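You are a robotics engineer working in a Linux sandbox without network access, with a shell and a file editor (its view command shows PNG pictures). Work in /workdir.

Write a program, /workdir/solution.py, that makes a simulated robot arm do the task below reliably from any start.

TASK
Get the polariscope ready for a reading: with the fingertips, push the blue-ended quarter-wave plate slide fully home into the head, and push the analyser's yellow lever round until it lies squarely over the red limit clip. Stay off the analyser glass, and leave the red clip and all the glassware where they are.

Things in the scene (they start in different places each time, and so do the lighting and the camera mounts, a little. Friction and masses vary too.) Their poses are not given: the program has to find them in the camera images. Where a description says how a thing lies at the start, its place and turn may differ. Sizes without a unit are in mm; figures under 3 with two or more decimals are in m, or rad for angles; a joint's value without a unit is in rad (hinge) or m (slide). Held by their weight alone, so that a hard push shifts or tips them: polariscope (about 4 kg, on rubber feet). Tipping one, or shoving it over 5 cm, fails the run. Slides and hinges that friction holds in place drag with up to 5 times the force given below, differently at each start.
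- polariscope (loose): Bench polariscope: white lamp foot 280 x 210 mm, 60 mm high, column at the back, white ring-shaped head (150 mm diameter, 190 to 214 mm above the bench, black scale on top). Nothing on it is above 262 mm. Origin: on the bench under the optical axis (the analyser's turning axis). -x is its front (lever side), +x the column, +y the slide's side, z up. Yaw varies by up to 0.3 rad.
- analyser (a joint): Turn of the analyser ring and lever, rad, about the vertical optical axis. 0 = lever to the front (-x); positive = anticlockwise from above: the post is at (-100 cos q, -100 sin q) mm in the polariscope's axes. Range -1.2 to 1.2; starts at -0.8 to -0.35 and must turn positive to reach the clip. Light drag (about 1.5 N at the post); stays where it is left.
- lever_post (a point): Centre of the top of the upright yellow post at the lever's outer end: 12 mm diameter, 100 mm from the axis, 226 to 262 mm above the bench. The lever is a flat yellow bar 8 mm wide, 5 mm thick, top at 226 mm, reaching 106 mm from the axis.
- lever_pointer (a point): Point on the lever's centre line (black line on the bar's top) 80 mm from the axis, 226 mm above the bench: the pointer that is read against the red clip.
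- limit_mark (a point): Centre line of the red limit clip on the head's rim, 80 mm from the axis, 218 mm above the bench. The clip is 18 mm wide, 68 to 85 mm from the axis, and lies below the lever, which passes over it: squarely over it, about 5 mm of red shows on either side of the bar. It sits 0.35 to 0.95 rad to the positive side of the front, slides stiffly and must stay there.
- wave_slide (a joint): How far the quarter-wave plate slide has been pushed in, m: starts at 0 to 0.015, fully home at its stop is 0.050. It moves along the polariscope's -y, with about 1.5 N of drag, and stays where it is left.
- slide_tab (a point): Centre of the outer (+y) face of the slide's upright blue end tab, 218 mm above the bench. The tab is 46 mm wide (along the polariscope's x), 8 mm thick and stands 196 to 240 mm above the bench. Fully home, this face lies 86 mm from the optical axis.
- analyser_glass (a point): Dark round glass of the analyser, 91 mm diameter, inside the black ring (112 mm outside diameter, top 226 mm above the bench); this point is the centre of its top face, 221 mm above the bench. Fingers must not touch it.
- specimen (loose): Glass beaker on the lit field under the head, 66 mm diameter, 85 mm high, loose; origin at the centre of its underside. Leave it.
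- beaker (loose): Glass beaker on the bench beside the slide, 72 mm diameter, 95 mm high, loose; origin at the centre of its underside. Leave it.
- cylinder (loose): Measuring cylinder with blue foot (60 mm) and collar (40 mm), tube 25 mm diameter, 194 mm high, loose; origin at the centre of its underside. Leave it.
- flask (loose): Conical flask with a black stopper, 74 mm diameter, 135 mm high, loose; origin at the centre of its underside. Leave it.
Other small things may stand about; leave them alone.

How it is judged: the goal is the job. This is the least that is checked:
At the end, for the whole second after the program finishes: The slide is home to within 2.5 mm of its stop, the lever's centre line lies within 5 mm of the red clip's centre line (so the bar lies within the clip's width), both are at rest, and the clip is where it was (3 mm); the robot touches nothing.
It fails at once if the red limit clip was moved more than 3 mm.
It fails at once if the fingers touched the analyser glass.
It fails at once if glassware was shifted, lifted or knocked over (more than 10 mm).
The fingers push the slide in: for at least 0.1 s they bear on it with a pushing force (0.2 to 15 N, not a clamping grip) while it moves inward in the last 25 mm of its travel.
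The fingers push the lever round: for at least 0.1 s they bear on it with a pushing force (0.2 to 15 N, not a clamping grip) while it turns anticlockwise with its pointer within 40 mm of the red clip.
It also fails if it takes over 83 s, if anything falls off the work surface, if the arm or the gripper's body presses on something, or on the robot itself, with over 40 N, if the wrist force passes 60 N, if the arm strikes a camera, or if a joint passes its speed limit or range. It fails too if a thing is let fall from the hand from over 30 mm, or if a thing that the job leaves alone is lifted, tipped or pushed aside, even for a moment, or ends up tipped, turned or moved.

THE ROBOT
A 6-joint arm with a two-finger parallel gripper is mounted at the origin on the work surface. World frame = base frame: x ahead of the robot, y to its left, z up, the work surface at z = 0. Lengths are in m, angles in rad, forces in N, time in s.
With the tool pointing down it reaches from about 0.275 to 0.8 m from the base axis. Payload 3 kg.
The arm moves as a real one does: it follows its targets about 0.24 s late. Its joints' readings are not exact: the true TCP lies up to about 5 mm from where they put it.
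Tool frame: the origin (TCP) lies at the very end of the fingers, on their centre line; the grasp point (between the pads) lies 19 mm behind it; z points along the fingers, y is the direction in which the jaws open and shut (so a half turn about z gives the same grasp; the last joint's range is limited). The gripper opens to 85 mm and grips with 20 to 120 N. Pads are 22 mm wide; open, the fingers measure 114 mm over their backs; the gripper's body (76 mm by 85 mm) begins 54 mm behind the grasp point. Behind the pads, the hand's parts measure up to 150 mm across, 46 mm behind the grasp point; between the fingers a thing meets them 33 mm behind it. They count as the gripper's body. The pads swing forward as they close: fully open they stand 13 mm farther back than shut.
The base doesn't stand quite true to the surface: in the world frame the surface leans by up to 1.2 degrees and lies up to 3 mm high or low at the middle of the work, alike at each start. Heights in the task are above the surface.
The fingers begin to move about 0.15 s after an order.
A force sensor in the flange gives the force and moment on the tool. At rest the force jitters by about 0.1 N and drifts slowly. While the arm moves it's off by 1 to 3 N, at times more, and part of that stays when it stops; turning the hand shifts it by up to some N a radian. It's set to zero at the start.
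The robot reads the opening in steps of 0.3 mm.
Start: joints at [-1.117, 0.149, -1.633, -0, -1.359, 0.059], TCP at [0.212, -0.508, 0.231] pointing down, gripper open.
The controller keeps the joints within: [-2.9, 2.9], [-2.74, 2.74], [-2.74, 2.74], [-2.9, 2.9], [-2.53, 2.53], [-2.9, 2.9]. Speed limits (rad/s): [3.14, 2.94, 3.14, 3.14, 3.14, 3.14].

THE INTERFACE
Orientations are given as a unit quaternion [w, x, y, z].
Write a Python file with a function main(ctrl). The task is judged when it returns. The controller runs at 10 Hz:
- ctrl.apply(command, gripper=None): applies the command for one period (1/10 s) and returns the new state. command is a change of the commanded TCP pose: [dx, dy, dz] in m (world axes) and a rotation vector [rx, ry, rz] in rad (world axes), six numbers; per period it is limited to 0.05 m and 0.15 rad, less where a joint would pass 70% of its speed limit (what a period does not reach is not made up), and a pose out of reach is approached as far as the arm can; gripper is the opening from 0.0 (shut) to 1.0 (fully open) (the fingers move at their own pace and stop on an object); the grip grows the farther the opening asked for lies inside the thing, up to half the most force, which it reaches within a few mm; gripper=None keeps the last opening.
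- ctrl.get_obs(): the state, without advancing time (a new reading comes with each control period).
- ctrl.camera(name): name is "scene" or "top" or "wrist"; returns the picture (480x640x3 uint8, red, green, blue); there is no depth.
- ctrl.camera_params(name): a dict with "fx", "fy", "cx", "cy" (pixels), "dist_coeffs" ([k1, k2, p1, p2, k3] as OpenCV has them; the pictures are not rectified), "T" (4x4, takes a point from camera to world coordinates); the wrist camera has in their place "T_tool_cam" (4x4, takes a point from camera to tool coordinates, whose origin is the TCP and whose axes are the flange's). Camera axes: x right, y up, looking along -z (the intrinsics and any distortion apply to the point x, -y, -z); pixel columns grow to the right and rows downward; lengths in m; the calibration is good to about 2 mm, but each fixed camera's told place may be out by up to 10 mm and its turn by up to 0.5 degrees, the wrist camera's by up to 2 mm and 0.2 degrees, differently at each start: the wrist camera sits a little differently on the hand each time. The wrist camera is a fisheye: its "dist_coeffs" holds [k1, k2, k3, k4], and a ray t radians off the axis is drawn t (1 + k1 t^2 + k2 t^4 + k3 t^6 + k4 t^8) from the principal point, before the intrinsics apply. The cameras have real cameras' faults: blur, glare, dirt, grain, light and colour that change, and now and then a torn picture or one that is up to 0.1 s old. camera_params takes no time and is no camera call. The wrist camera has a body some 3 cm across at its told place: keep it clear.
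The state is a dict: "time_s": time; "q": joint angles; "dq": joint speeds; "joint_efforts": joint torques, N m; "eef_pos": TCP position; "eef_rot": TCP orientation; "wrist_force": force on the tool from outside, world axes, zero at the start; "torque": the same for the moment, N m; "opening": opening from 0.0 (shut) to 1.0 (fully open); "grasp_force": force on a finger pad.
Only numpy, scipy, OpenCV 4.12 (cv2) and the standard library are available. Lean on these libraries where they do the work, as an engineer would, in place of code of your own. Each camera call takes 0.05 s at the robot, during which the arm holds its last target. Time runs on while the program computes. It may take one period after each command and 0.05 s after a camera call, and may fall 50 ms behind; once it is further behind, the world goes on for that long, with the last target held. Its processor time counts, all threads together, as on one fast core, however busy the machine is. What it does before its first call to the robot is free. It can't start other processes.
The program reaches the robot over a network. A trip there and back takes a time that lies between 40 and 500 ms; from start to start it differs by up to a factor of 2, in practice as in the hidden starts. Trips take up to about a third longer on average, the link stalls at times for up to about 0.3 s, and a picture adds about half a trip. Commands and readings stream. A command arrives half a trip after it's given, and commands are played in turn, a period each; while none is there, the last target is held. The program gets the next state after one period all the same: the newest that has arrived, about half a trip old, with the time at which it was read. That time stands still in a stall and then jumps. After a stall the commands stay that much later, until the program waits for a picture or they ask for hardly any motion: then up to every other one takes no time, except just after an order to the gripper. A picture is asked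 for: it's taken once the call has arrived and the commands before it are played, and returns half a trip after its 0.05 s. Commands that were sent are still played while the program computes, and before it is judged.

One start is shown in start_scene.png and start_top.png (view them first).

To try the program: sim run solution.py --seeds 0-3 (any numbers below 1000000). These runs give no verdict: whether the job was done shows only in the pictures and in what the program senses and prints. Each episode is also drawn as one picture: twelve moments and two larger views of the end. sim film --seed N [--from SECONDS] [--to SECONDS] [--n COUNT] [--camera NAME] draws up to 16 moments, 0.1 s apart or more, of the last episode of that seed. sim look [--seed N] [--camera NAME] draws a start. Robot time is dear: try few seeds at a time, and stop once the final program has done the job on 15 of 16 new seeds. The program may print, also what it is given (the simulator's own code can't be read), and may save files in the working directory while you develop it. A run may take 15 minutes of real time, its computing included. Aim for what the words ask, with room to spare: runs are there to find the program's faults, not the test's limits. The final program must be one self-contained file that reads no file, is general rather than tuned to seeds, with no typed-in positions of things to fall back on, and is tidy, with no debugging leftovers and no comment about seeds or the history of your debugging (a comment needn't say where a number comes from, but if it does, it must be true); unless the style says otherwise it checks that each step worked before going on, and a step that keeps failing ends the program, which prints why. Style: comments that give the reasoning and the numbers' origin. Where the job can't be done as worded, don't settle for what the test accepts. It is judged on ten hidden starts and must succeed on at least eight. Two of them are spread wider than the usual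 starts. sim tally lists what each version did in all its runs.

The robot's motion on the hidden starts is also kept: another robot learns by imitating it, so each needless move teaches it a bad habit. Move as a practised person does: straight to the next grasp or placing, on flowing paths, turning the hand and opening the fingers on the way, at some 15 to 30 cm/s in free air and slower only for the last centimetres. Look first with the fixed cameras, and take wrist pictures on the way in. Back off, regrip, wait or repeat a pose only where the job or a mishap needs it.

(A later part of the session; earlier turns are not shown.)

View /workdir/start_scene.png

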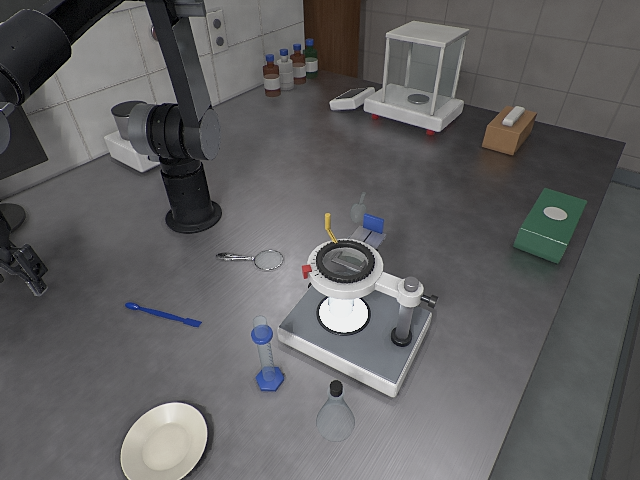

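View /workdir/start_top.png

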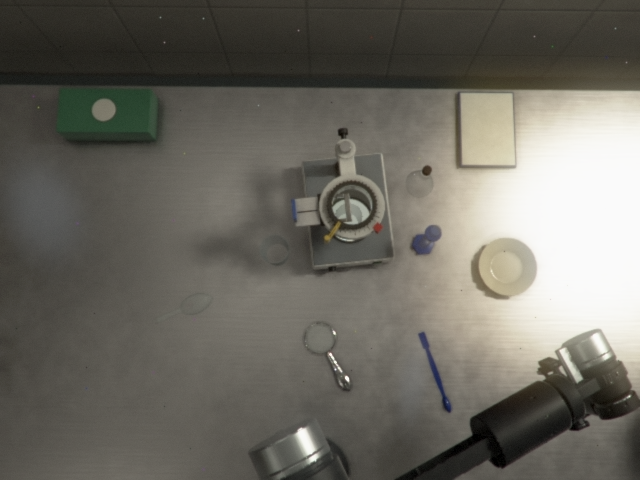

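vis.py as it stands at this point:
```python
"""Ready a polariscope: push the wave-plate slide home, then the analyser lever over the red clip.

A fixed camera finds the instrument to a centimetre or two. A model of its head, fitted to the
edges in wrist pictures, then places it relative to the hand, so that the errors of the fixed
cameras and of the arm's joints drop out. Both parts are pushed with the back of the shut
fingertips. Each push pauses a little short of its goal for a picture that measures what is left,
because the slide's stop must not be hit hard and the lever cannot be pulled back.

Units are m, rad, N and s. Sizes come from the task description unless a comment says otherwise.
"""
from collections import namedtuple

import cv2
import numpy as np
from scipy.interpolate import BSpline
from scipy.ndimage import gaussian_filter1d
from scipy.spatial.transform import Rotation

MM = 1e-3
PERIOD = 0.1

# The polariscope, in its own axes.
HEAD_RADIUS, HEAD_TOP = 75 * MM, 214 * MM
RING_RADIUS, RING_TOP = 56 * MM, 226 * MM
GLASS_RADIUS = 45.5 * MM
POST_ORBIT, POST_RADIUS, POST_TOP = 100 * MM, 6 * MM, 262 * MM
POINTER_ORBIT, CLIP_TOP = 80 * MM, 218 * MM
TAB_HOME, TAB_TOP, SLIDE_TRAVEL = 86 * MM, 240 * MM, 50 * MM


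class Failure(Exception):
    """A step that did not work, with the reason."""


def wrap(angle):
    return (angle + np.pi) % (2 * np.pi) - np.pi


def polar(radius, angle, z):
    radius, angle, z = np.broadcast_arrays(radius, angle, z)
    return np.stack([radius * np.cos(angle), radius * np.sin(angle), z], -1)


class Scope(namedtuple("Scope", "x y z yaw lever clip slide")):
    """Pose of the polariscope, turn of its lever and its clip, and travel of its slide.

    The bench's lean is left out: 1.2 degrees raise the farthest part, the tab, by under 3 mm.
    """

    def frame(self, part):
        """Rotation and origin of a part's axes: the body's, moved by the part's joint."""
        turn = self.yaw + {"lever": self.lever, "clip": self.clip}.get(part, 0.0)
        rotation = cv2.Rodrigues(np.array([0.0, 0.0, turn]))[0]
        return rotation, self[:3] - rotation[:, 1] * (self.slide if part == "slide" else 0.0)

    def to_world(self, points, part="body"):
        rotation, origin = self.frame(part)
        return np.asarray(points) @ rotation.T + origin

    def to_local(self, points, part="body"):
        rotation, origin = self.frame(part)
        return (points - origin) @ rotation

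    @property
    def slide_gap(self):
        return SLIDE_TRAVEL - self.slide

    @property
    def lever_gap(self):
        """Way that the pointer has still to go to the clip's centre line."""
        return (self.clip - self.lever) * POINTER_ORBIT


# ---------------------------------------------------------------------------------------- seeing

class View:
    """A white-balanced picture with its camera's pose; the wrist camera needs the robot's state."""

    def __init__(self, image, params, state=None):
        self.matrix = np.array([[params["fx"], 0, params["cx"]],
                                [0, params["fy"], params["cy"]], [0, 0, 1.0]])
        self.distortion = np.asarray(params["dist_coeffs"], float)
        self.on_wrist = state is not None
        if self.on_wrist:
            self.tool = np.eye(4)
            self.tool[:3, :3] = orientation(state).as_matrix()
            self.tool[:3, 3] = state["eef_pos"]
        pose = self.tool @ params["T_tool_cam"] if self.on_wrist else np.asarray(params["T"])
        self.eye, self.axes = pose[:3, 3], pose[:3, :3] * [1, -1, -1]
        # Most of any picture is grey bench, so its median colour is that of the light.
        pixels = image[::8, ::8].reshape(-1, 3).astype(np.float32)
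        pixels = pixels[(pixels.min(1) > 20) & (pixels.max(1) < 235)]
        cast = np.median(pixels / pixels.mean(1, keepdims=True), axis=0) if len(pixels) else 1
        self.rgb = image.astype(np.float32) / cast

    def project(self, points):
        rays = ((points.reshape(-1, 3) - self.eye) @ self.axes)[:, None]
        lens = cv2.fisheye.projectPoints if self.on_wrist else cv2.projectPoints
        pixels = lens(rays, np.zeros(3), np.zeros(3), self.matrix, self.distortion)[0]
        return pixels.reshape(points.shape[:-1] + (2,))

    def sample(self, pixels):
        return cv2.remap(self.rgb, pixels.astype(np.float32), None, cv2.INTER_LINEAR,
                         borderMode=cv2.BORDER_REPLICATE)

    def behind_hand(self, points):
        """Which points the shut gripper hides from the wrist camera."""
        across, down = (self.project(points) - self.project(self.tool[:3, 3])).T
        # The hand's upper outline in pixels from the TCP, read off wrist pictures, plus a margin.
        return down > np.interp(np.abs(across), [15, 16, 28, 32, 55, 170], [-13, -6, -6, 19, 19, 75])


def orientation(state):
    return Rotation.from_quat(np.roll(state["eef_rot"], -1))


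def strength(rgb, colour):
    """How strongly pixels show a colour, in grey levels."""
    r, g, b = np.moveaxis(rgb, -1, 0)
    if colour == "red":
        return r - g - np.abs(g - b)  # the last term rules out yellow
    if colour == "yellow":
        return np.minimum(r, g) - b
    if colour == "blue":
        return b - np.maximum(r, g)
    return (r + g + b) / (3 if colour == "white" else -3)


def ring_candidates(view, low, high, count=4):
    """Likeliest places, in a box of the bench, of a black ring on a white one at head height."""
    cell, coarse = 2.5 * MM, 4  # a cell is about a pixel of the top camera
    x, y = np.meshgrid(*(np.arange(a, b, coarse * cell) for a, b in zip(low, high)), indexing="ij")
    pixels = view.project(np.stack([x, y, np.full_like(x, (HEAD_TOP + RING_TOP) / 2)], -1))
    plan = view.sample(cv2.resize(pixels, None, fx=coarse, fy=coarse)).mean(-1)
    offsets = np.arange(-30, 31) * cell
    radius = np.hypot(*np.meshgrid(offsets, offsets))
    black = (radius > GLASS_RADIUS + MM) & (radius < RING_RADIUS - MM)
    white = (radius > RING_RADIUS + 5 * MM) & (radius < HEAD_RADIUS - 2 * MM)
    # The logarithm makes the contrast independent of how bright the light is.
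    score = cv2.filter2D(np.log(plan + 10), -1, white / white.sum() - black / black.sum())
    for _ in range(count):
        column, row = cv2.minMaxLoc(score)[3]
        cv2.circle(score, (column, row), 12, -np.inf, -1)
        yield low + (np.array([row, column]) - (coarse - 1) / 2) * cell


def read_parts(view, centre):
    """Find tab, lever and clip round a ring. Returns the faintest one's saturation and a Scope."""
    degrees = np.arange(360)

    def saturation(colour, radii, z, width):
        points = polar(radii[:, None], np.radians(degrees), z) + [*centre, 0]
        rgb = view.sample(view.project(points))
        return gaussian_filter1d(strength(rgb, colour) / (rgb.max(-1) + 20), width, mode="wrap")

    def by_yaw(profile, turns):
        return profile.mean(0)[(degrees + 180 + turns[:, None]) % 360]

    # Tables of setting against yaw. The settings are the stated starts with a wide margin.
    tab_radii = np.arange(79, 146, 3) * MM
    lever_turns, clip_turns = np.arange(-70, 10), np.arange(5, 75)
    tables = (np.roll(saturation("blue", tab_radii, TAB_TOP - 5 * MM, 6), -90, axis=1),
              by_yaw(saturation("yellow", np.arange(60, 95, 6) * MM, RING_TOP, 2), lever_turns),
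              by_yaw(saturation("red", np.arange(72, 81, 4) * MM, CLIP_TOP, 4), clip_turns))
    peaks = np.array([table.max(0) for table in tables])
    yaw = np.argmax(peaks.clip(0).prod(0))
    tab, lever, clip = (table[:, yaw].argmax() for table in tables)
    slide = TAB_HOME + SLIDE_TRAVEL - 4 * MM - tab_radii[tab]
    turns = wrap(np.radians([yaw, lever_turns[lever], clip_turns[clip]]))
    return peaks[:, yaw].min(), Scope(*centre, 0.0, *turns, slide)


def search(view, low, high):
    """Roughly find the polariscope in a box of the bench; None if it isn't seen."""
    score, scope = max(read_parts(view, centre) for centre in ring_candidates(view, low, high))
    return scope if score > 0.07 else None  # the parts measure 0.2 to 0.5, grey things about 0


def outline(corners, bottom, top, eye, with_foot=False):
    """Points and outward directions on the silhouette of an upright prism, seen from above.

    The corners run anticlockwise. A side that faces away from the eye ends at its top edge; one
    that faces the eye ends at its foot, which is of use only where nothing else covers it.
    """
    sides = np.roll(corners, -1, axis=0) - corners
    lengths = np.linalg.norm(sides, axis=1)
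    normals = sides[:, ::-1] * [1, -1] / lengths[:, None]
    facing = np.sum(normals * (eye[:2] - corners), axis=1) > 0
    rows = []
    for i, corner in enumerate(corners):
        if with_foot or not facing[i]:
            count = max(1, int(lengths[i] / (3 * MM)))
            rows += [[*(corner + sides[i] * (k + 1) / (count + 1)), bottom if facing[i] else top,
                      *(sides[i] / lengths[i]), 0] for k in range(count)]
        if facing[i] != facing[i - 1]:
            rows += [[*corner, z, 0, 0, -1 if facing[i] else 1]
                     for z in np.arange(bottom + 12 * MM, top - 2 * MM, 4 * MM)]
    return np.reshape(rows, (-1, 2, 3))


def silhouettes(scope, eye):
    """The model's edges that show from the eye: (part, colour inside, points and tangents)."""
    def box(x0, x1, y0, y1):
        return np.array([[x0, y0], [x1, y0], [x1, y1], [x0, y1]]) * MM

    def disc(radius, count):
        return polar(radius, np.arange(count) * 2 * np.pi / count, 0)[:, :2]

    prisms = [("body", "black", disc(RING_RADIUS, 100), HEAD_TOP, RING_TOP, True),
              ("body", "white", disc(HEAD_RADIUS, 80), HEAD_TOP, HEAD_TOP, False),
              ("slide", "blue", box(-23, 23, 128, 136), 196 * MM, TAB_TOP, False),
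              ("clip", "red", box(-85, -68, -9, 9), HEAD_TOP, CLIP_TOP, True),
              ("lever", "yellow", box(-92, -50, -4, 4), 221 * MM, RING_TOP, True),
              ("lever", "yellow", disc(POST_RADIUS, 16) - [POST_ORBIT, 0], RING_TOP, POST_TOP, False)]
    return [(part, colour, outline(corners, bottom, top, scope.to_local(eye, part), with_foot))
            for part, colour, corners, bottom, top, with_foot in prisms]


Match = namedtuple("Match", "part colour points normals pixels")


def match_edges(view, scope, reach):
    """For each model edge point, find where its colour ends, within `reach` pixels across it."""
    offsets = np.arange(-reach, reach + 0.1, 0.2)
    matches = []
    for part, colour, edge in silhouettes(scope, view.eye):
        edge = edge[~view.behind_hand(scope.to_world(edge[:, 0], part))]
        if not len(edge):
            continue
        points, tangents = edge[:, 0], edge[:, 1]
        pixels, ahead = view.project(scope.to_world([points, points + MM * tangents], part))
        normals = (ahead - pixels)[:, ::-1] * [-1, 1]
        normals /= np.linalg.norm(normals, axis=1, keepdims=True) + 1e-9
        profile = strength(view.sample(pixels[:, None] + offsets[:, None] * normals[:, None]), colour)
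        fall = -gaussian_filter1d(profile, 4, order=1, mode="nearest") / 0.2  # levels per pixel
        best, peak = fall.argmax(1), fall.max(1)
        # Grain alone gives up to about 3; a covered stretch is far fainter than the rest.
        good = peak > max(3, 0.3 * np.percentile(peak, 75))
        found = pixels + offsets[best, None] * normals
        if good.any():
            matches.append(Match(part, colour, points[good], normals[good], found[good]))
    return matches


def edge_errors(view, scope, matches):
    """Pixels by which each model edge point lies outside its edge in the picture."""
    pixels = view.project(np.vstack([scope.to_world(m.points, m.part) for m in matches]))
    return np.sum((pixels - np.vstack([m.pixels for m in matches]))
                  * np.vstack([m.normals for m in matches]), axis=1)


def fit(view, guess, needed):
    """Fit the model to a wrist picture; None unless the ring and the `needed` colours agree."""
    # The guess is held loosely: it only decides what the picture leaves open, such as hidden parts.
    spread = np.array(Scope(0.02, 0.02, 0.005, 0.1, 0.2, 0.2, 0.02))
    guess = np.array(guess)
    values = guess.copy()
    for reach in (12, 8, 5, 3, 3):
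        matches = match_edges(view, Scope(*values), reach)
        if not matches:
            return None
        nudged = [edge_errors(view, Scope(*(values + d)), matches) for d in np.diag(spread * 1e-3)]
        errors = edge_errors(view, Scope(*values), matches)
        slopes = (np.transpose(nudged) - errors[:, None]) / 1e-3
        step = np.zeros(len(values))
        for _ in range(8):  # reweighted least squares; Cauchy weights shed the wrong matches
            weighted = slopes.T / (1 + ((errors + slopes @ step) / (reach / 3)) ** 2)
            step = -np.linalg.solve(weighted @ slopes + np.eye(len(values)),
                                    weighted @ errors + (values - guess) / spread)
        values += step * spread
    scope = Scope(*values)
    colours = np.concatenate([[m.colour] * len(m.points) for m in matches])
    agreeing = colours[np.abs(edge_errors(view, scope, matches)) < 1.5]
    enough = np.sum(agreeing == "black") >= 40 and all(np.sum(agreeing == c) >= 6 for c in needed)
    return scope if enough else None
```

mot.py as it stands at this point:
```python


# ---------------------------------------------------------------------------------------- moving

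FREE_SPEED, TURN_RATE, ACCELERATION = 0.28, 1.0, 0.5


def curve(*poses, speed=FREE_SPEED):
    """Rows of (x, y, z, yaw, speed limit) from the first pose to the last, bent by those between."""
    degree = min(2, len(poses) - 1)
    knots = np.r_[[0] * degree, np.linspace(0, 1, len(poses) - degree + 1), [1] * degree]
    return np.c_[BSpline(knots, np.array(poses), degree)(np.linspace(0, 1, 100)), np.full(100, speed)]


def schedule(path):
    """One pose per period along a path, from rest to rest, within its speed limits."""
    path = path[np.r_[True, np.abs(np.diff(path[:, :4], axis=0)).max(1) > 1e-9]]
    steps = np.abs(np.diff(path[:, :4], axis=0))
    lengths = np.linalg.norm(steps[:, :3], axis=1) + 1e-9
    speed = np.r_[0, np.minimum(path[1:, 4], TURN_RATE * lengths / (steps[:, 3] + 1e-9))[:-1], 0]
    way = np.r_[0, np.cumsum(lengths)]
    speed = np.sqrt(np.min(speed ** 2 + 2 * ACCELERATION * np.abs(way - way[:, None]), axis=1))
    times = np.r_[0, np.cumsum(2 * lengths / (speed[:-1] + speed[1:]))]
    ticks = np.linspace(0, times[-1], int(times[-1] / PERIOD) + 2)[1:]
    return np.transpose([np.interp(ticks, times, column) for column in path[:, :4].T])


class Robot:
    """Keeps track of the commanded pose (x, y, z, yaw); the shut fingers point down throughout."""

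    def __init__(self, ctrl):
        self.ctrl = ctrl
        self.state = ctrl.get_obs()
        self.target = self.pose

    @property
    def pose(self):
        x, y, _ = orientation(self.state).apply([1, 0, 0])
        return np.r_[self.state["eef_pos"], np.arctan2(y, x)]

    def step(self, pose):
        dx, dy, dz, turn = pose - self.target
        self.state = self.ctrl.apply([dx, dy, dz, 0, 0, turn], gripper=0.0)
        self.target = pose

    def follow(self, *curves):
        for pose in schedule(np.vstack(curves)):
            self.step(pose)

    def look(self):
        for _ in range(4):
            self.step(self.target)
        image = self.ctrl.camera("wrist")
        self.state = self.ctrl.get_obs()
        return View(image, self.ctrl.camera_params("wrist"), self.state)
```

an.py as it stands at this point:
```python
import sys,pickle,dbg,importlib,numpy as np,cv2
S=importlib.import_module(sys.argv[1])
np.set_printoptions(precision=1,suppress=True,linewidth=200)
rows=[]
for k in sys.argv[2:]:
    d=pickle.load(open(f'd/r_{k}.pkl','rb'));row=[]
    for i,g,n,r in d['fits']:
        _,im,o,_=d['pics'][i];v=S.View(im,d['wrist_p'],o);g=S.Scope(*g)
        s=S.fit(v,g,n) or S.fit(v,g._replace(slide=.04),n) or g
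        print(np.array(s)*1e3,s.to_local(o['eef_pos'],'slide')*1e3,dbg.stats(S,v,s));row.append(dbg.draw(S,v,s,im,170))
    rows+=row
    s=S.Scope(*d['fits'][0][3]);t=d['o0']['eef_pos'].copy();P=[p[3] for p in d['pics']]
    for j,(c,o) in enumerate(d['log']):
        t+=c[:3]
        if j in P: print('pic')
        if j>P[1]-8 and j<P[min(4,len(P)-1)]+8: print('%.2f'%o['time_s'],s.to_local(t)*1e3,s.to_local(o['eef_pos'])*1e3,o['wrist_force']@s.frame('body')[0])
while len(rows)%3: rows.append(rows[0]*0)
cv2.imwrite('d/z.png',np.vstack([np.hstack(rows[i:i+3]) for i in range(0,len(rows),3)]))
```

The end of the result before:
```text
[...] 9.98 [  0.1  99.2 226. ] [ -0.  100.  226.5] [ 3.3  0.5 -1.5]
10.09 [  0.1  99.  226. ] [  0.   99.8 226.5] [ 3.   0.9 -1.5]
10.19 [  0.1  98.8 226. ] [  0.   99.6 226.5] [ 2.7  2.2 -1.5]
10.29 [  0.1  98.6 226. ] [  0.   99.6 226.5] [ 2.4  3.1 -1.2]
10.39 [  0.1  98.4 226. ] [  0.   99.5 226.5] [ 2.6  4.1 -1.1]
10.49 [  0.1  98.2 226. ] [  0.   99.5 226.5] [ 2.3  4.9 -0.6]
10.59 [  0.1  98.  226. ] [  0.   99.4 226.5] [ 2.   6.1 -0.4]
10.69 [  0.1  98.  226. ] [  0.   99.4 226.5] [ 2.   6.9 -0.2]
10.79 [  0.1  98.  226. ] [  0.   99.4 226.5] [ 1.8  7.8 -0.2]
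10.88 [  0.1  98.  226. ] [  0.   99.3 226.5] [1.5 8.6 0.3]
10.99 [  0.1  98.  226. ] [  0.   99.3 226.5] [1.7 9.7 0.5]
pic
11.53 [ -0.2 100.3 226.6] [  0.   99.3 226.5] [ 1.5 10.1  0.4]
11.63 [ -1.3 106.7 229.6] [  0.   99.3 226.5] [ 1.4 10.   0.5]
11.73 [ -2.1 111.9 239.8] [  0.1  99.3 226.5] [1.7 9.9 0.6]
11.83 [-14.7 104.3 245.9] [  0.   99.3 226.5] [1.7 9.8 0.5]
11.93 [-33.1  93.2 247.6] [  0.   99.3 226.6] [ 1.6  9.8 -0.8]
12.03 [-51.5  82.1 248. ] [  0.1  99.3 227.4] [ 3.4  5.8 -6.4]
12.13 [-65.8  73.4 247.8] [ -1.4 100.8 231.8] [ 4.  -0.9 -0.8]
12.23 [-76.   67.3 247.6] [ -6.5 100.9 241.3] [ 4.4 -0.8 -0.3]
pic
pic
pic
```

```bash
cd /workdir; python3 - <<'E'
s=open('vis.py').read()
a=s.index("fingertips. Each push");b=s.index("Units are")
s=s[:a]+'''fingertips. The slide's stop is found by feel. The lever has no stop, so its push pauses a little
short of the clip for a picture that measures what is left. A last picture checks both.

'''+s[b:]
s=s.replace('== "black") >= 40','== "black") >= 30')
s=s.replace('"""Points and outward directions on','"""Points and anticlockwise tangents on')
open('vis.py','w').write(s)
E
cat > mot.py <<'E'


# ---------------------------------------------------------------------------------------- moving

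FREE_SPEED, NEAR_SPEED, TOUCH_SPEED = 0.28, 0.15, 0.045
TURN_RATE, ACCELERATION = 1.0, 0.5
FORCE_LIMIT = 30.0  # above any push plus the sensor's drift, and half of what the wrist may bear


def curve(*poses, speed):
    """Rows of (x, y, z, yaw, speed limit) from the first pose to the last, bent by those between."""
    degree = min(2, len(poses) - 1)
    knots = np.r_[[0] * degree, np.linspace(0, 1, len(poses) - degree + 1), [1] * degree]
    rows = BSpline(knots, np.array(poses), degree)(np.linspace(0, 1, 100))
    return np.c_[rows, np.full(len(rows), speed)]


def schedule(*curves):
    """One pose per period along joined curves, from rest to rest, within their speed limits."""
    path = np.vstack([curves[0]] + [rows[1:] for rows in curves[1:]])
    steps = np.diff(path[:, :4], axis=0)
    lengths = np.linalg.norm(steps[:, :3], axis=1) + 1e-9
    bends = np.linalg.norm(np.diff(steps[:, :3] / lengths[:, None], axis=0), axis=1) + 1e-9
    limit = np.min([path[1:-1, 4], np.sqrt(ACCELERATION * lengths[1:] / bends),
                    TURN_RATE * lengths[1:] / (np.abs(steps[1:, 3]) + 1e-9)], axis=0)
    way = np.r_[0, np.cumsum(lengths)]
    # Each point's speed must allow for reaching every other point's limit in the way between them.
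    speed = np.sqrt(np.min(np.r_[0, limit, 0] ** 2 + 2 * ACCELERATION * abs(way - way[:, None]), 1))
    times = np.r_[0, np.cumsum(2 * lengths / (speed[:-1] + speed[1:]))]
    ticks = np.linspace(0, times[-1], int(times[-1] / PERIOD) + 2)[1:]
    return np.transpose([np.interp(ticks, times, column) for column in path[:, :4].T])


class Robot:
    """Keeps track of the commanded pose (x, y, z, yaw); the fingers stay shut and point down."""

    def __init__(self, ctrl):
        self.ctrl = ctrl
        self.state = ctrl.get_obs()
        self.target = self.pose
        self.way_out = np.zeros(4)  # the move that frees the fingers from what they bear on

    @property
    def pose(self):
        x, y, _ = orientation(self.state).apply([1, 0, 0])
        return np.r_[self.state["eef_pos"], np.arctan2(y, x)]

    def step(self, pose, guarded=True):
        dx, dy, dz, turn = pose - self.target
        self.state = self.ctrl.apply([dx, dy, dz, 0, 0, turn], gripper=0.0)
        self.target = pose
        if guarded and np.linalg.norm(self.state["wrist_force"]) > FORCE_LIMIT:
            raise Failure("the hand ran into something")

    def follow(self, *curves, guarded=True):
        for pose in schedule(*curves):
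            self.step(pose, guarded)

    def leave(self):
        """First poses of a new path: straight off any contact, so that friction drags nothing."""
        way_out, self.way_out = self.way_out, np.zeros(4)
        return [self.target + k * way_out for k in ((0, 0.6, 1) if way_out.any() else (0,))]

    def catch_up(self):
        """Let the arm, which follows 0.24 s late, arrive at its target."""
        for _ in range(3):
            self.step(self.target)

    def look(self, camera):
        image = self.ctrl.camera(camera)
        self.state = self.ctrl.get_obs()
        return View(image, self.ctrl.camera_params(camera), self.state if camera == "wrist" else None)


# --------------------------------------------------------------------------------------- the job

TRIES = 3
FINGER_BACK = 14.5 * MM  # from the centre line: (114 mm over the open backs - 85 mm opening) / 2
BACK_OFF = 12 * MM
# Heights of the fingertips. Some 15 mm of overlap bear a few mm of error, and keep the tips well
# above the clip and the lever's bar; the pushes never bring them within 30 mm of the glass.
SLIDE_HEIGHT, LEVER_HEIGHT = TAB_TOP - 14 * MM, POST_TOP - 14 * MM
HOVER_HEIGHT, CRUISE_HEIGHT = POST_TOP + 20 * MM, POST_TOP + 55 * MM
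# What the last picture may show: well inside the 2.5 mm and 5 mm that the task allows.
SLIDE_TOLERANCE, LEVER_TOLERANCE = 1.5 * MM, 2.5 * MM


def at_height(pose, z):
    return np.r_[pose[:2], z, pose[3]]


def behind_tab(scope, gap, z=SLIDE_HEIGHT, x=0.0):
    """Pose in which the finger's back would touch the tab if that were `gap` from home."""
    return np.r_[scope.to_world([x, TAB_HOME + gap + FINGER_BACK, z]), scope.yaw]


def behind_post(scope, turn, sense):
    """Pose in which the finger's back would touch the post at `turn`, pushing in that sense.

    The hand turns with the lever. That keeps the finger square to the push, and the wrist camera
    above the lever's line, from where bar and clip show no sideways parallax.
    """
    beside = [-POST_ORBIT, sense * (POST_RADIUS + FINGER_BACK), LEVER_HEIGHT]
    return np.r_[scope._replace(lever=turn).to_world(beside, "lever"), scope.yaw + turn]


def locate(robot):
    """Search all that the arm can reach, from above or else from the side."""
    for camera in ("top", "scene") * TRIES:
        scope = search(robot.look(camera), np.array([0.2, -0.6]), np.array([0.9, 0.6]))
        if scope:
            return scope
    raise Failure("the fixed cameras do not show the polariscope")


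def measure(robot, guess, needed):
    """Fit the model to a wrist picture, taking another only if that one will not do."""
    robot.catch_up()
    for _ in range(TRIES):
        view = robot.look("wrist")
        low, high = np.array(guess[:2]) - 0.11, np.array(guess[:2]) + 0.11
        # The ring must be near the guess, which a fixed camera can put some 25 mm out.
        starts = [guess._replace(x=x, y=y) for x, y in ring_candidates(view, low, high)
                  if np.hypot(x - guess.x, y - guess.y) < 40 * MM]
        for start in starts + [guess]:
            # Failing that, the parts aren't where they were expected, and are sought afresh.
            scope = fit(view, start, needed) or fit(view, read_parts(view, start[:2])[1], needed)
            if scope:
                return scope
    raise Failure(f"the wrist camera does not show the ring with its {' and '.join(needed)} parts")


def hover_behind_tab(robot, scope):
    """Arc over the instrument and measure it on the way down to the tab."""
    lead = robot.leave()
    hover = behind_tab(scope, scope.slide_gap + 15 * MM, HOVER_HEIGHT)
    climb = at_height(lead[-1] + 0.15 * (hover - lead[-1]), CRUISE_HEIGHT)
    robot.follow(curve(*lead, climb, at_height(hover, CRUISE_HEIGHT), hover, speed=FREE_SPEED))
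    scope = measure(robot, scope, ["blue"])
    if np.linalg.norm((robot.pose - robot.target)[:3]) > 3 * MM:
        # Near the end of its reach the arm drops part of a command, and that is not made up.
        robot.catch_up()
        robot.target = robot.pose
    return scope


def push_to_stop(robot, scope):
    """Push the slide in; True if its stop was felt about where the picture puts it.

    Against the stop the force rises by 5 to 6 N per mm commanded, and the news comes about half a
    second late (both measured). Creeping at 2 mm/s thus adds some 7 N to the drag, where about
    17 N would tip the instrument (40 N of weight x 0.1 m of foot / 0.23 m of height).
    """
    creep_from, creep_to, creep_speed, near = 2 * MM, -6 * MM, 2 * MM, 4 * MM
    most_drag, rise = 7.5, 2.0
    outward = scope.frame("body")[0][:, 1]
    home = behind_tab(scope, 0)[:3]
    unloaded = robot.state["wrist_force"] @ outward
    drags = []

    def resisted():
        force, gap = robot.state["wrist_force"] @ outward - unloaded, left()
        if near < gap < scope.slide_gap - near:
            drags.append(force)
        drag = np.median(drags[-5:]) if drags else most_drag
        return force > most_drag + 2 * rise or (gap < near and force > drag + rise)

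    def left():
        return (robot.state["eef_pos"] - home) @ outward

    corner, start = (behind_tab(scope, scope.slide_gap + d * MM) for d in (18, 6))
    robot.way_out = np.r_[BACK_OFF * outward, 0]
    for pose in schedule(curve(robot.target, corner, start, speed=NEAR_SPEED),
                         curve(start, behind_tab(scope, creep_from), speed=TOUCH_SPEED),
                         curve(*(behind_tab(scope, gap) for gap in (creep_from, creep_to)),
                               speed=creep_speed)):
        robot.step(pose)
        if resisted():
            return left() < near
    return False


def seat_slide(robot, scope):
    for _ in range(TRIES):
        scope = hover_behind_tab(robot, scope)
        if push_to_stop(robot, scope):
            return scope._replace(slide=SLIDE_TRAVEL)
    raise Failure("the slide's stop was not felt where it should be")


def turn_lever(robot, scope):
    """Push the post round to the clip: most of the way blind, the rest as a picture measures it."""
    sense = np.sign(scope.lever_gap)  # negative only to undo an overshoot
    # At the post 0.01 rad is 1 mm: the margins cover the 3 mm that an oblique picture can be out.
    run_up, touched, short = scope.lever - sense * 0.09, scope.lever + sense * 0.02, sense * 0.04
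    pause = scope.clip - short if sense * (scope.clip - short - touched) > 0.01 else touched

    def arc(first, last, speed):
        return curve(*(behind_post(scope, q, sense) for q in np.linspace(first, last, 20)), speed=speed)

    lead, start = robot.leave(), behind_post(scope, run_up, sense)
    corner = behind_post(scope, run_up - sense * 0.08, sense)
    if len(lead) > 1:  # coming from the tab: round its front corner, rising on the way
        lead.append(np.r_[behind_tab(scope, BACK_OFF, LEVER_HEIGHT, x=-25 * MM)[:3],
                          scope.yaw + run_up / 2])
    curves = [curve(*lead, np.r_[corner[:3], start[3]], start, speed=NEAR_SPEED),
              arc(run_up, touched, TOUCH_SPEED)]
    robot.follow(*curves, *([arc(touched, pause, NEAR_SPEED)] if pause != touched else []))

    scope = measure(robot, scope._replace(lever=pause), ["yellow"])
    # The finger still bears on the post, so a move by the gap, from the present target, is free of
    # errors in the finger's thickness, the camera's mount and the arm's give.
    rest = behind_post(scope, scope.clip, sense) - behind_post(scope, scope.lever, sense)
    if 0 < sense * scope.lever_gap < 15 * MM:  # more would mean that the finger has lost the post
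        robot.follow(curve(robot.target, robot.target + rest, speed=TOUCH_SPEED / 2))
        robot.catch_up()
        scope = scope._replace(lever=scope.clip)
    robot.way_out = np.r_[sense * BACK_OFF * scope.frame("lever")[0][:, 1], 0]
    return scope


def lift_clear(robot):
    if robot.target[2] < HOVER_HEIGHT - 5 * MM:
        lead = robot.leave()
        robot.follow(curve(*lead, at_height(lead[-1], HOVER_HEIGHT), speed=NEAR_SPEED), guarded=False)


def ready_polariscope(robot):
    scope = locate(robot)
    for _ in range(TRIES):
        if scope.slide_gap > SLIDE_TOLERANCE:
            scope = seat_slide(robot, scope)
        if abs(scope.lever_gap) > LEVER_TOLERANCE:
            scope = turn_lever(robot, scope)
        lift_clear(robot)
        scope = measure(robot, scope, ["blue", "yellow", "red"])
        result = (f"slide {scope.slide_gap / MM:.1f} mm from home, "
                  f"lever {abs(scope.lever_gap) / MM:.1f} mm from the clip's centre line")
        if scope.slide_gap <= SLIDE_TOLERANCE and abs(scope.lever_gap) <= LEVER_TOLERANCE:
            return result
    raise Failure(f"after {TRIES} tries, {result}")


def main(ctrl):
    robot = Robot(ctrl)
    try:
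        print("Ready:", ready_polariscope(robot))
    except Failure as reason:
        print("Stopped:", reason)
        lift_clear(robot)
E
cat > an2.py <<'E'
import sys,pickle,dbg,numpy as np,cv2,re,solution as S
np.set_printoptions(precision=1,suppress=True,linewidth=200)
txt=open(sys.argv[1]).read();V=len(sys.argv)>2;rows=[]
for seed,k in zip(re.findall(r'seed (\d+):',txt),re.findall(r'id (\d+)',txt)):
    d=pickle.load(open(f'd/r_{k}.pkl','rb'));print('== seed',seed,k,[p[0][0] for p in d['pics']])
    for i,g,n,r in d['fits']:
        _,im,o,_=d['pics'][i];v=S.View(im,d['wrist_p'],o)
        if r is None: print('  FIT FAILED',i);continue
        s=S.Scope(*r);print(' ',np.array(s)*1e3,s.to_local(o['eef_pos'],'lever')*1e3,dbg.stats(S,v,s))
    c=cv2.resize(im[40:300,190:450,::-1],(480,480),interpolation=cv2.INTER_CUBIC);cv2.putText(c,seed,(5,25),0,.9,(0,255,0),2);rows.append(c)
    s=S.Scope(*[f[3] for f in d['fits'] if f[3]][0]);t=d['o0']['eef_pos'].copy();P=[p[3] for p in d['pics']]
    L=[o for _,o in d['log'][P[1]:P[2]]];p=s.to_local(np.array([o['eef_pos'] for o in L]))*1e3;f=(np.array([o['wrist_force'] for o in L])-L[0]['wrist_force'])@s.frame('body')[0]
    m=abs(p[:,0])<8;j=np.argmax(f[:,1]*m);print('  stop at',p[j],'force',f[j],'drag %.1f'%np.median(f[m&(p[:,1]>105)&(p[:,1]<125),1]),'creep steps',(m&(p[:,1]<104)).sum())
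    if V:
      for j,(c,o) in enumerate(d['log']):
        t+=c[:3]
        if j in P: print('pic')
        if j>P[1]-6: print('%.2f'%o['time_s'],s.to_local(t)*1e3,s.to_local(o['eef_pos'])*1e3,o['wrist_force']@s.frame('body')[0])
while len(rows)%4: rows.append(rows[0]*0)
cv2.imwrite('d/z.png',np.vstack([np.hstack(rows[i:i+4]) for i in range(0,len(rows),4)]))
E
cat vis.py mot.py > solution.py; cat solution.py rec.py > dev.py; sim run dev.py --seeds 0-2 | tee d/o1.txt; python3 an2.py d/o1.txt v | head -125;  python3 an2.py d/o1.txt
```

```text
seed 0: ran (19.06 s)
  peaks (forces smoothed over 0.04 s; joint_speed as a share of its limit): {'wrist_N': 54.58, 'joint_speed': 0.36}
  printed:
    Stopped: the hand ran into something
    id 896044
seed 1: ran (15.22 s)
  peaks (forces smoothed over 0.04 s; joint_speed as a share of its limit): {'wrist_N': 13.34, 'joint_speed': 0.38}
  printed:
    Ready: slide 0.0 mm from home, lever 0.0 mm from the clip's centre line
    id 331727
seed 2: ran (15.02 s, 0.05 s of it while the program computed)
  peaks (forces smoothed over 0.04 s; joint_speed as a share of its limit): {'wrist_N': 11.37, 'joint_speed': 0.36}
  printed:
    Ready: slide 0.2 mm from home, lever 0.4 mm from the clip's centre line
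    id 465716
seed 0 drawn, picture: /workdir/pics/film_12_0.png
seed 1 drawn, picture: /workdir/pics/film_12_1.png
seed 2 drawn, picture: /workdir/pics/film_12_2.png
3 run
== seed 0 896044 ['t', 'w', 'w', 'w']
  [ 642.7  -94.3   -2.8 -611.6 -709.8  747.7    9.4] [-104.   120.2  286.1] bla:83/94,+0.20 whi:42/42,-0.10 blu:30/30,+0.20 red:17/22,+0.00 yel:26/28,+0.90 yel:1/1,+0.80
  [ 642.7  -97.9    0.1 -611.6  655.9  757.7   49.5] [-100.4   20.5  245.5] bla:62/98,+0.00 whi:55/57,+0.00 blu:30/30,+0.20 red:9/15,+0.20 yel:26/28,+0.50 yel:9/9,+0.80
  [ 642.7  -95.6    1.  -623.5  804.8  735.1   49.8] [-100.1   32.1  281. ] bla:66/97,+0.00 whi:59/59,+0.20 blu:28/30,+0.20 red:9/15,+0.80 yel:27/28,+0.20 yel:20/20,+0.00
  stop at [ -0.3  99.5 227.1] force [-1.6 13.1 -1.5] drag 8.3 creep steps 33
pic
3.67 [ -0.3 159.5 287.2] [-14.2  70.3 319.7] [-3.2 -2.4 -0.1]
3.77 [ -0.3 159.9 284.8] [-10.4  95.5 316.6] [-1.9 -2.5  0.4]
3.87 [ -0.3 159.9 284.8] [ -7.4 116.9 312.5] [-2.6 -1.5 -0.7]
3.96 [ -0.3 159.9 284.8] [ -5.3 132.9 308.1] [-3.2 -1.8 -0.1]
4.06 [ -0.3 159.9 284.8] [ -3.6 145.8 302.5] [-2.8 -1.7  0.9]
pic
4.69 [ -0.3 159.9 282.4] [ -0.3 159.3 285.8] [-3.1 -2.7  0.1]
4.79 [ -0.2 159.7 275.2] [ -0.2 159.5 285.6] [-3.1 -2.8 -0.1]
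4.89 [ -0.2 159.1 263.1] [ -0.2 159.6 285.5] [-3.  -2.5 -0.2]
4.98 [ -0.1 157.6 248.4] [ -0.1 159.7 285.3] [-3.1 -2.5 -0.3]
5.08 [ -0.  154.9 235.3] [  0.2 160.  285.4] [-3.1 -2.7 -0.1]
5.19 [ -0.  150.8 227.7] [  1.6 161.2 285.1] [-2.8 -3.5  1.3]
5.28 [ -0.  146.3 226. ] [  1.7 161.3 278.9] [-2.2 -2.2  0.2]
5.39 [ -0.  141.9 226. ] [  0.5 160.3 265. ] [-3.  -1.8 -0.4]
5.49 [  0.  137.4 226. ] [ -0.7 159.3 250.3] [-2.3 -2.7  0.5]
5.59 [  0. 133. 226.] [ -2.3 157.9 236.7] [-3.8 -2.5 -0.2]
5.68 [  0.  128.6 226. ] [ -3.  155.3 229.9] [-2.6 -1.8 -0.2]
5.78 [  0.  124.2 226. ] [ -2.1 150.6 227.7] [-2.6 -2.1 -0. ]
5.88 [ -0.  119.7 226. ] [ -0.9 145.1 227.5] [-2.2 -2.1  0.3]
5.99 [  0.  115.3 226. ] [ -0.2 139.8 227.3] [-4.2  5.4  2.6]
6.09 [  0.  110.9 226. ] [ -0.2 136.3 227.4] [-4.7  6.4 -0.3]
6.19 [  0.  106.5 226. ] [ -0.2 132.2 227.3] [-4.1  5.4  0.8]
6.28 [  0.  102.8 226. ] [ -0.2 128.1 227.3] [-5.2  5.5  0.6]
6.39 [  0.  102.3 226. ] [ -0.2 123.3 227.2] [-4.4  5.5  0.7]
6.48 [  0.  102.1 226. ] [ -0.2 119.3 227.1] [-5.1  5.5  0.8]
6.59 [  0.  101.9 226. ] [ -0.3 114.4 227.1] [-5.1  5.7  0.1]
6.69 [  0.  101.7 226. ] [ -0.3 110.2 227. ] [-4.6  6.5 -0.1]
6.78 [ -0.  101.5 226. ] [ -0.3 107.1 227. ] [-5.5  5.1 -1. ]
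6.89 [  0.  101.3 226. ] [ -0.3 105.1 227. ] [-5.3  5.7 -0.5]
6.99 [ -0.  101.1 226. ] [ -0.3 104.3 227. ] [-5.4  5.8 -0.7]
7.08 [  0.  100.9 226. ] [ -0.3 103.8 227. ] [-5.3  5.6 -1. ]
7.19 [ -0.  100.7 226. ] [ -0.3 103.5 227. ] [-5.5  5.8 -0.5]
7.29 [ -0.  100.5 226. ] [ -0.3 103.2 227. ] [-5.6  5.9 -1. ]
7.38 [  0.  100.3 226. ] [ -0.3 103.1 227. ] [-5.   5.6 -0.7]
7.49 [  0.  100.1 226. ] [ -0.3 102.9 227. ] [-5.1  5.8 -0.8]
7.59 [ -0.   99.9 226. ] [ -0.3 102.6 227. ] [-5.   6.  -0.9]
7.68 [  0.   99.7 226. ] [ -0.3 102.5 227. ] [-5.1  6.  -0.8]
7.78 [  0.   99.5 226. ] [ -0.3 102.3 226.9] [-4.9  6.4 -1.4]
7.88 [ -0.   99.3 226. ] [ -0.3 102.1 227. ] [-4.8  6.  -0.7]
7.98 [  0.   99.1 226. ] [ -0.3 101.8 227. ] [-4.8  6.1 -1.1]
8.09 [  0.   98.9 226. ] [ -0.3 101.6 226.9] [-5.   6.4 -0.7]
8.19 [  0.   98.7 226. ] [ -0.3 101.4 226.9] [-4.8  6.3 -0.6]
8.28 [ -0.   98.6 226. ] [ -0.4 101.3 226.9] [-5.   6.  -0.8]
8.39 [  0.   98.4 226. ] [ -0.3 101.  227. ] [-5.   5.6 -0.4]
8.48 [ -0.   98.2 226. ] [ -0.3 100.9 226.9] [-4.9  5.8 -0.5]
8.59 [  0.  98. 226.] [ -0.3 100.6 226.9] [-5.   5.9 -0.7]
8.69 [ -0.   97.8 226. ] [ -0.3 100.5 226.9] [-5.1  5.7 -0.6]
8.79 [  0.   97.6 226. ] [ -0.3 100.2 226.9] [-4.9  5.9 -0.7]
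8.89 [  0.   97.4 226. ] [ -0.3 100.1 226.9] [-5.2  5.8 -0.6]
8.98 [ -0.   97.2 226. ] [ -0.3  99.9 226.9] [-5.1  5.4 -0.4]
9.08 [ -0.  97. 226.] [ -0.3  99.8 226.9] [-5.5  6.1 -0.8]
9.19 [  0.   96.8 226. ] [ -0.3  99.7 226.9] [-5.2  6.7 -0.7]
9.28 [  0.   96.6 226. ] [ -0.3  99.7 226.9] [-5.2  7.6 -0.8]
9.39 [ -0.   96.4 226. ] [ -0.3  99.7 227. ] [-5.4  8.5 -1. ]
9.49 [ -0.   98.8 226. ] [ -0.3  99.6 227. ] [-5.   8.9 -1.2]
9.59 [ -0.  104.6 226. ] [ -0.4  99.6 227. ] [-4.9  9.6 -1.2]
9.69 [ -0.8 107.2 226.7] [ -0.3  99.6 227. ] [-4.9 10.3 -1.3]
9.78 [ -5.6 109.  230.9] [ -0.3  99.6 227.1] [-4.8 10.4 -1.5]
9.88 [-11.8 110.3 236.3] [ -0.3  99.5 227. ] [-4.6 10.3 -1.6]
9.99 [-17.8 110.7 241.2] [ -0.3  99.5 227.1] [-4.8 10.4 -1.4]
10.08 [-23.8 109.5 244.8] [  0.2  99.7 227.6] [-5.7  5.2 -6.7]
10.19 [-29.7 106.7 247.1] [  1.2 100.3 229.6] [-2.6 -1.8  0. ]
10.29 [-35.5 102.3 248. ] [ -1.2 101.6 229.9] [-2.  -1.9 -0.4]
10.38 [-41.6  96.5 248. ] [ -3.9 104.  233.2] [-2.1 -1.5 -1.1]
10.48 [-49.4  89.8 248. ] [ -8.5 105.5 238.8] [-1.4 -0.6  0. ]
10.59 [-55.1  85.9 248. ] [-14.8 104.9 243. ] [-1.  -0.1  0.2]
10.69 [-58.8  83.4 248. ] [-21.  102.6 245.7] [0.1 0.5 0.5]
10.79 [-62.4  80.8 248. ] [-28.   98.3 247.1] [-0.4 -1.6  0.1]
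10.89 [-66.3  77.5 248. ] [-35.2  92.8 247.8] [ 1.2  0.2 -0.2]
10.98 [-72.9  71.4 248. ] [-41.2  88.1 248.2] [ 1.2  0.3 -0.5]
11.08 [-79.6  63.8 248. ] [-47.   83.6 248.7] [ 1.2 -0.5 -1.2]
11.19 [-85.5  55.7 248. ] [-53.1  81.1 248.8] [ 0.2  0.3 -0.7]
11.29 [-90.5  47.  248. ] [-58.2  79.8 248.8] [ 2.9 -0.2 -0.3]
11.39 [-94.7  37.8 248. ] [-63.   76.8 248.6] [3.6 0.8 0.3]
11.49 [-98.   28.3 248. ] [-69.   72.1 248.6] [ 2.5  1.  -1.2]
11.59 [-100.3   18.5  248. ] [-75.8  66.7 248.5] [1.9 0.9 0.3]
11.69 [-101.7    8.5  248. ] [-83.   61.  248.6] [ 2.3 -0.3  0.6]
11.79 [-102.    -1.5  248. ] [-89.2  54.1 248.7] [ 1.2  0.5 -1. ]
11.89 [-101.3  -11.6  248. ] [-93.8  45.6 248.7] [ 1.4  0.4 -1.9]
11.99 [-99.7 -21.5 248. ] [-97.6  36.4 248.6] [-1.2  1.  -1.8]
12.08 [-97.1 -31.2 248. ] [-100.4   27.6  248.6] [-2.9  1.  -1.5]
12.19 [-93.6 -40.6 248. ] [-102.6   16.9  248.4] [-4.4 -0.2 -1.9]
12.29 [-90.4 -47.2 248. ] [-103.6    6.9  248.4] [-6.3 -0.1 -2.2]
12.38 [-89.3 -49.4 248. ] [-103.5   -2.3  248.4] [-7.5 -1.8 -2.1]
12.49 [-89.3 -49.4 248. ] [-102.3  -13.   248.5] [-7.7 -1.4 -1.5]
12.59 [-89.3 -49.4 248. ] [-100.2  -22.8  248.5] [-8.3 -3.  -1.5]
12.69 [-89.3 -49.4 248. ] [-97.4 -31.8 248.5] [-7.6 -4.6 -1.7]
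pic
13.31 [-88.6 -50.6 248. ] [-89.5 -48.7 248.5] [-4.9 -4.9 -2.6]
13.42 [-87.7 -52.3 248. ] [-89.3 -49.2 248.4] [-5.2 -4.6 -2.2]
13.52 [-86.8 -54.  248. ] [-89.2 -49.3 248.5] [-5.3 -4.2 -1.8]
13.61 [-85.9 -55.6 248. ] [-89.1 -49.4 248.4] [-4.9 -4.1 -1.9]
13.72 [-85.  -57.3 248. ] [-89.  -49.8 248.5] [-4.8 -4.1 -2.3]
13.82 [-84.3 -58.5 248. ] [-88.5 -50.7 248.5] [-4.2 -4.1 -2. ]
13.91 [-84.3 -58.5 248. ] [-87.9 -52.  248.4] [-4.6 -3.9 -1.2]
14.02 [-84.3 -58.5 248. ] [-87.1 -53.7 248.4] [-4.  -3.4 -1.4]
14.12 [-84.3 -58.5 248. ] [-86.2 -55.3 248.5] [-3.6 -3.7 -0.7]
14.21 [-85.9 -56.8 248. ] [-85.5 -56.8 248.5] [-3.6 -3.6 -0.6]
14.31 [-89.8 -52.7 248. ] [-85.  -57.9 248.5] [-4.  -3.9 -0.5]
14.41 [-91.3 -51.1 248.6] [-84.7 -58.5 248.5] [-3.4 -4.  -0.4]
14.52 [-91.9 -50.4 253.7] [-84.7 -58.7 248.4] [-3.5 -4.2 -0.5]
14.61 [-92.3 -50.  263.7] [-84.7 -58.7 248.5] [-3.5 -4.3 -0.5]
14.71 [-92.5 -49.8 275.4] [-84.6 -58.7 248.5] [-3.4 -4.2 -0.6]
14.81 [-92.5 -49.8 282.4] [-85.2 -57.6 248.5] [-3.2 -6.4  0.4]
14.92 [-92.5 -49.8 284.8] [-86.6 -54.4 249.7] [-2.9 -7.1 -1. ]
15.02 [-92.5 -49.8 284.8] [-90.1 -53.  252.3] [-3.5 -7.2 -1.3]
15.12 [-92.5 -49.8 284.8] [-92.9 -52.4 258.8] [-4.2 -6.6 -0.8]
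15.22 [-92.5 -49.8 284.8] [-92.4 -50.9 269.4] [-3.4 -6.5 -0.6]
pic
15.83 [-91.1 -51.1 283.9] [-92.4 -49.9 285.1] [-3.4 -6.3 -0.7]
15.93 [-86.8 -54.7 281.2] [-92.4 -49.9 285.1] [-3.5 -6.  -0.7]
16.04 [-79.6 -60.9 276.7] [-92.4 -50.  285.2] [-3.4 -6.4 -0.8]
16.13 [-70.3 -68.9 270.7] [-92.4 -49.9 285.3] [-3.7 -6.3 -0.7]
16.24 [-61.1 -77.  264.6] [-92.3 -49.9 285.4] [-3.7 -6.4 -0.6]
16.34 [-53.  -84.3 258.9] [-92.  -49.8 285.8] [-3.8 -6.6 -0.4]
16.44 [-47.9 -89.2 254.8] [-89.8 -52.2 285.9] [-4.3 -6.7  0. ]
16.53 [-46.  -91.5 252.4] [-83.1 -57.1 282.1] [-4.5 -6.1  0.6]
16.64 [-47.7 -91.  251.9] [-73.6 -65.4 274.7] [-4.3 -6.2  0.1]
16.74 [-51.3 -89.  251.9] [-64.8 -73.6 267.8] [-4.  -6.3 -0.2]
== seed 0 896044 ['t', 'w', 'w', 'w']
  [ 642.7  -94.3   -2.8 -611.6 -709.8  747.7    9.4] [-104.   120.2  286.1] bla:83/94,+0.20 whi:42/42,-0.10 blu:30/30,+0.20 red:17/22,+0.00 yel:26/28,+0.90 yel:1/1,+0.80
  [ 642.7  -97.9    0.1 -611.6  655.9  757.7   49.5] [-100.4   20.5  245.5] bla:62/98,+0.00 whi:55/57,+0.00 blu:30/30,+0.20 red:9/15,+0.20 yel:26/28,+0.50 yel:9/9,+0.80
  [ 642.7  -95.6    1.  -623.5  804.8  735.1   49.8] [-100.1   32.1  281. ] bla:66/97,+0.00 whi:59/59,+0.20 blu:28/30,+0.20 red:9/15,+0.80 yel:27/28,+0.20 yel:20/20,+0.00
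  stop at [ -0.3  99.5 227.1] force [-1.6 13.1 -1.5] drag 8.3 creep steps 33
== seed 1 331727 ['t', 'w', 'w', 'w']
  [ 523.   -26.8   -0.6  510.1 -660.8  626.3   13.8] [-101.7  133.5  283.6] bla:83/94,+0.40 whi:42/42,+0.00 blu:27/27,+0.40 red:22/22,+0.00 yel:27/28,+0.60 yel:1/3,+1.60
  [521.5 -26.5   1.  516.7 518.4 639.3  49.6] [-101.9   18.2  246. ] bla:60/93,+0.00 whi:66/67,+0.20 blu:28/28,+0.20 red:12/17,+0.40 yel:27/28,+0.40 yel:10/10,+0.90
  [521.7 -26.2   2.1 497.4 648.  647.4  50. ] [-102.4   24.   279.8] bla:72/91,-0.20 whi:67/67,+0.20 blu:25/27,+0.20 red:10/14,-0.20 yel:27/28,+0.00 yel:20/20,+0.20
  stop at [ -2.   99.8 224.3] force [-4.1 12.7 -0.5] drag 5.3 creep steps 23
== seed 2 465716 ['t', 'w', 'w', 'w']
  [ 607.9 -149.6   -3.3 -702.2 -547.2  883.3   10.6] [-82.7 142.2 287. ] bla:84/92,+0.00 whi:44/44,+0.00 blu:27/27,+0.20 red:19/22,+0.00 yel:28/30,+0.60 yel:1/1,+0.80
  [ 609.4 -151.2   -1.6 -699.6  768.3  893.4   49.5] [-102.2   20.   246.3] bla:62/92,+0.00 whi:66/69,+0.20 blu:25/26,+0.00 red:9/11,+0.00 yel:27/28,+0.60 yel:10/11,+1.00
  [ 609.5 -151.8   -0.8 -713.6  886.8  892.3   49.8] [-103.9   25.5  282.6] bla:68/92,-0.20 whi:69/69,+0.20 blu:24/25,+0.00 red:11/16,+0.00 yel:27/28,+0.00 yel:20/20,+0.20
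  stop at [  0.  100.8 227.1] force [-2.5  9.8 -0.7] drag 5.4 creep steps 20
Traceback (most recent call last):
  File "/workdir/an2.py", line 18, in <module>
    if j>P[1]-6: print('%.2f'%o['time_s'],s.to_local(t)*1e3,s.to_local(o['eef_pos'])*1e3,o['wrist_force']@s.frame('body')[0])
                 ~~~~~^^^^^^^^^^^^^^^^^^^^^^^^^^^^^^^^^^^^^^^^^^^^^^^^^^^^^^^^^^^^^^^^^^^^^^^^^^^^^^^^^^^^^^^^^^^^^^^^^^^^^^^
BrokenPipeError: [Errno 32] Broken pipe
```

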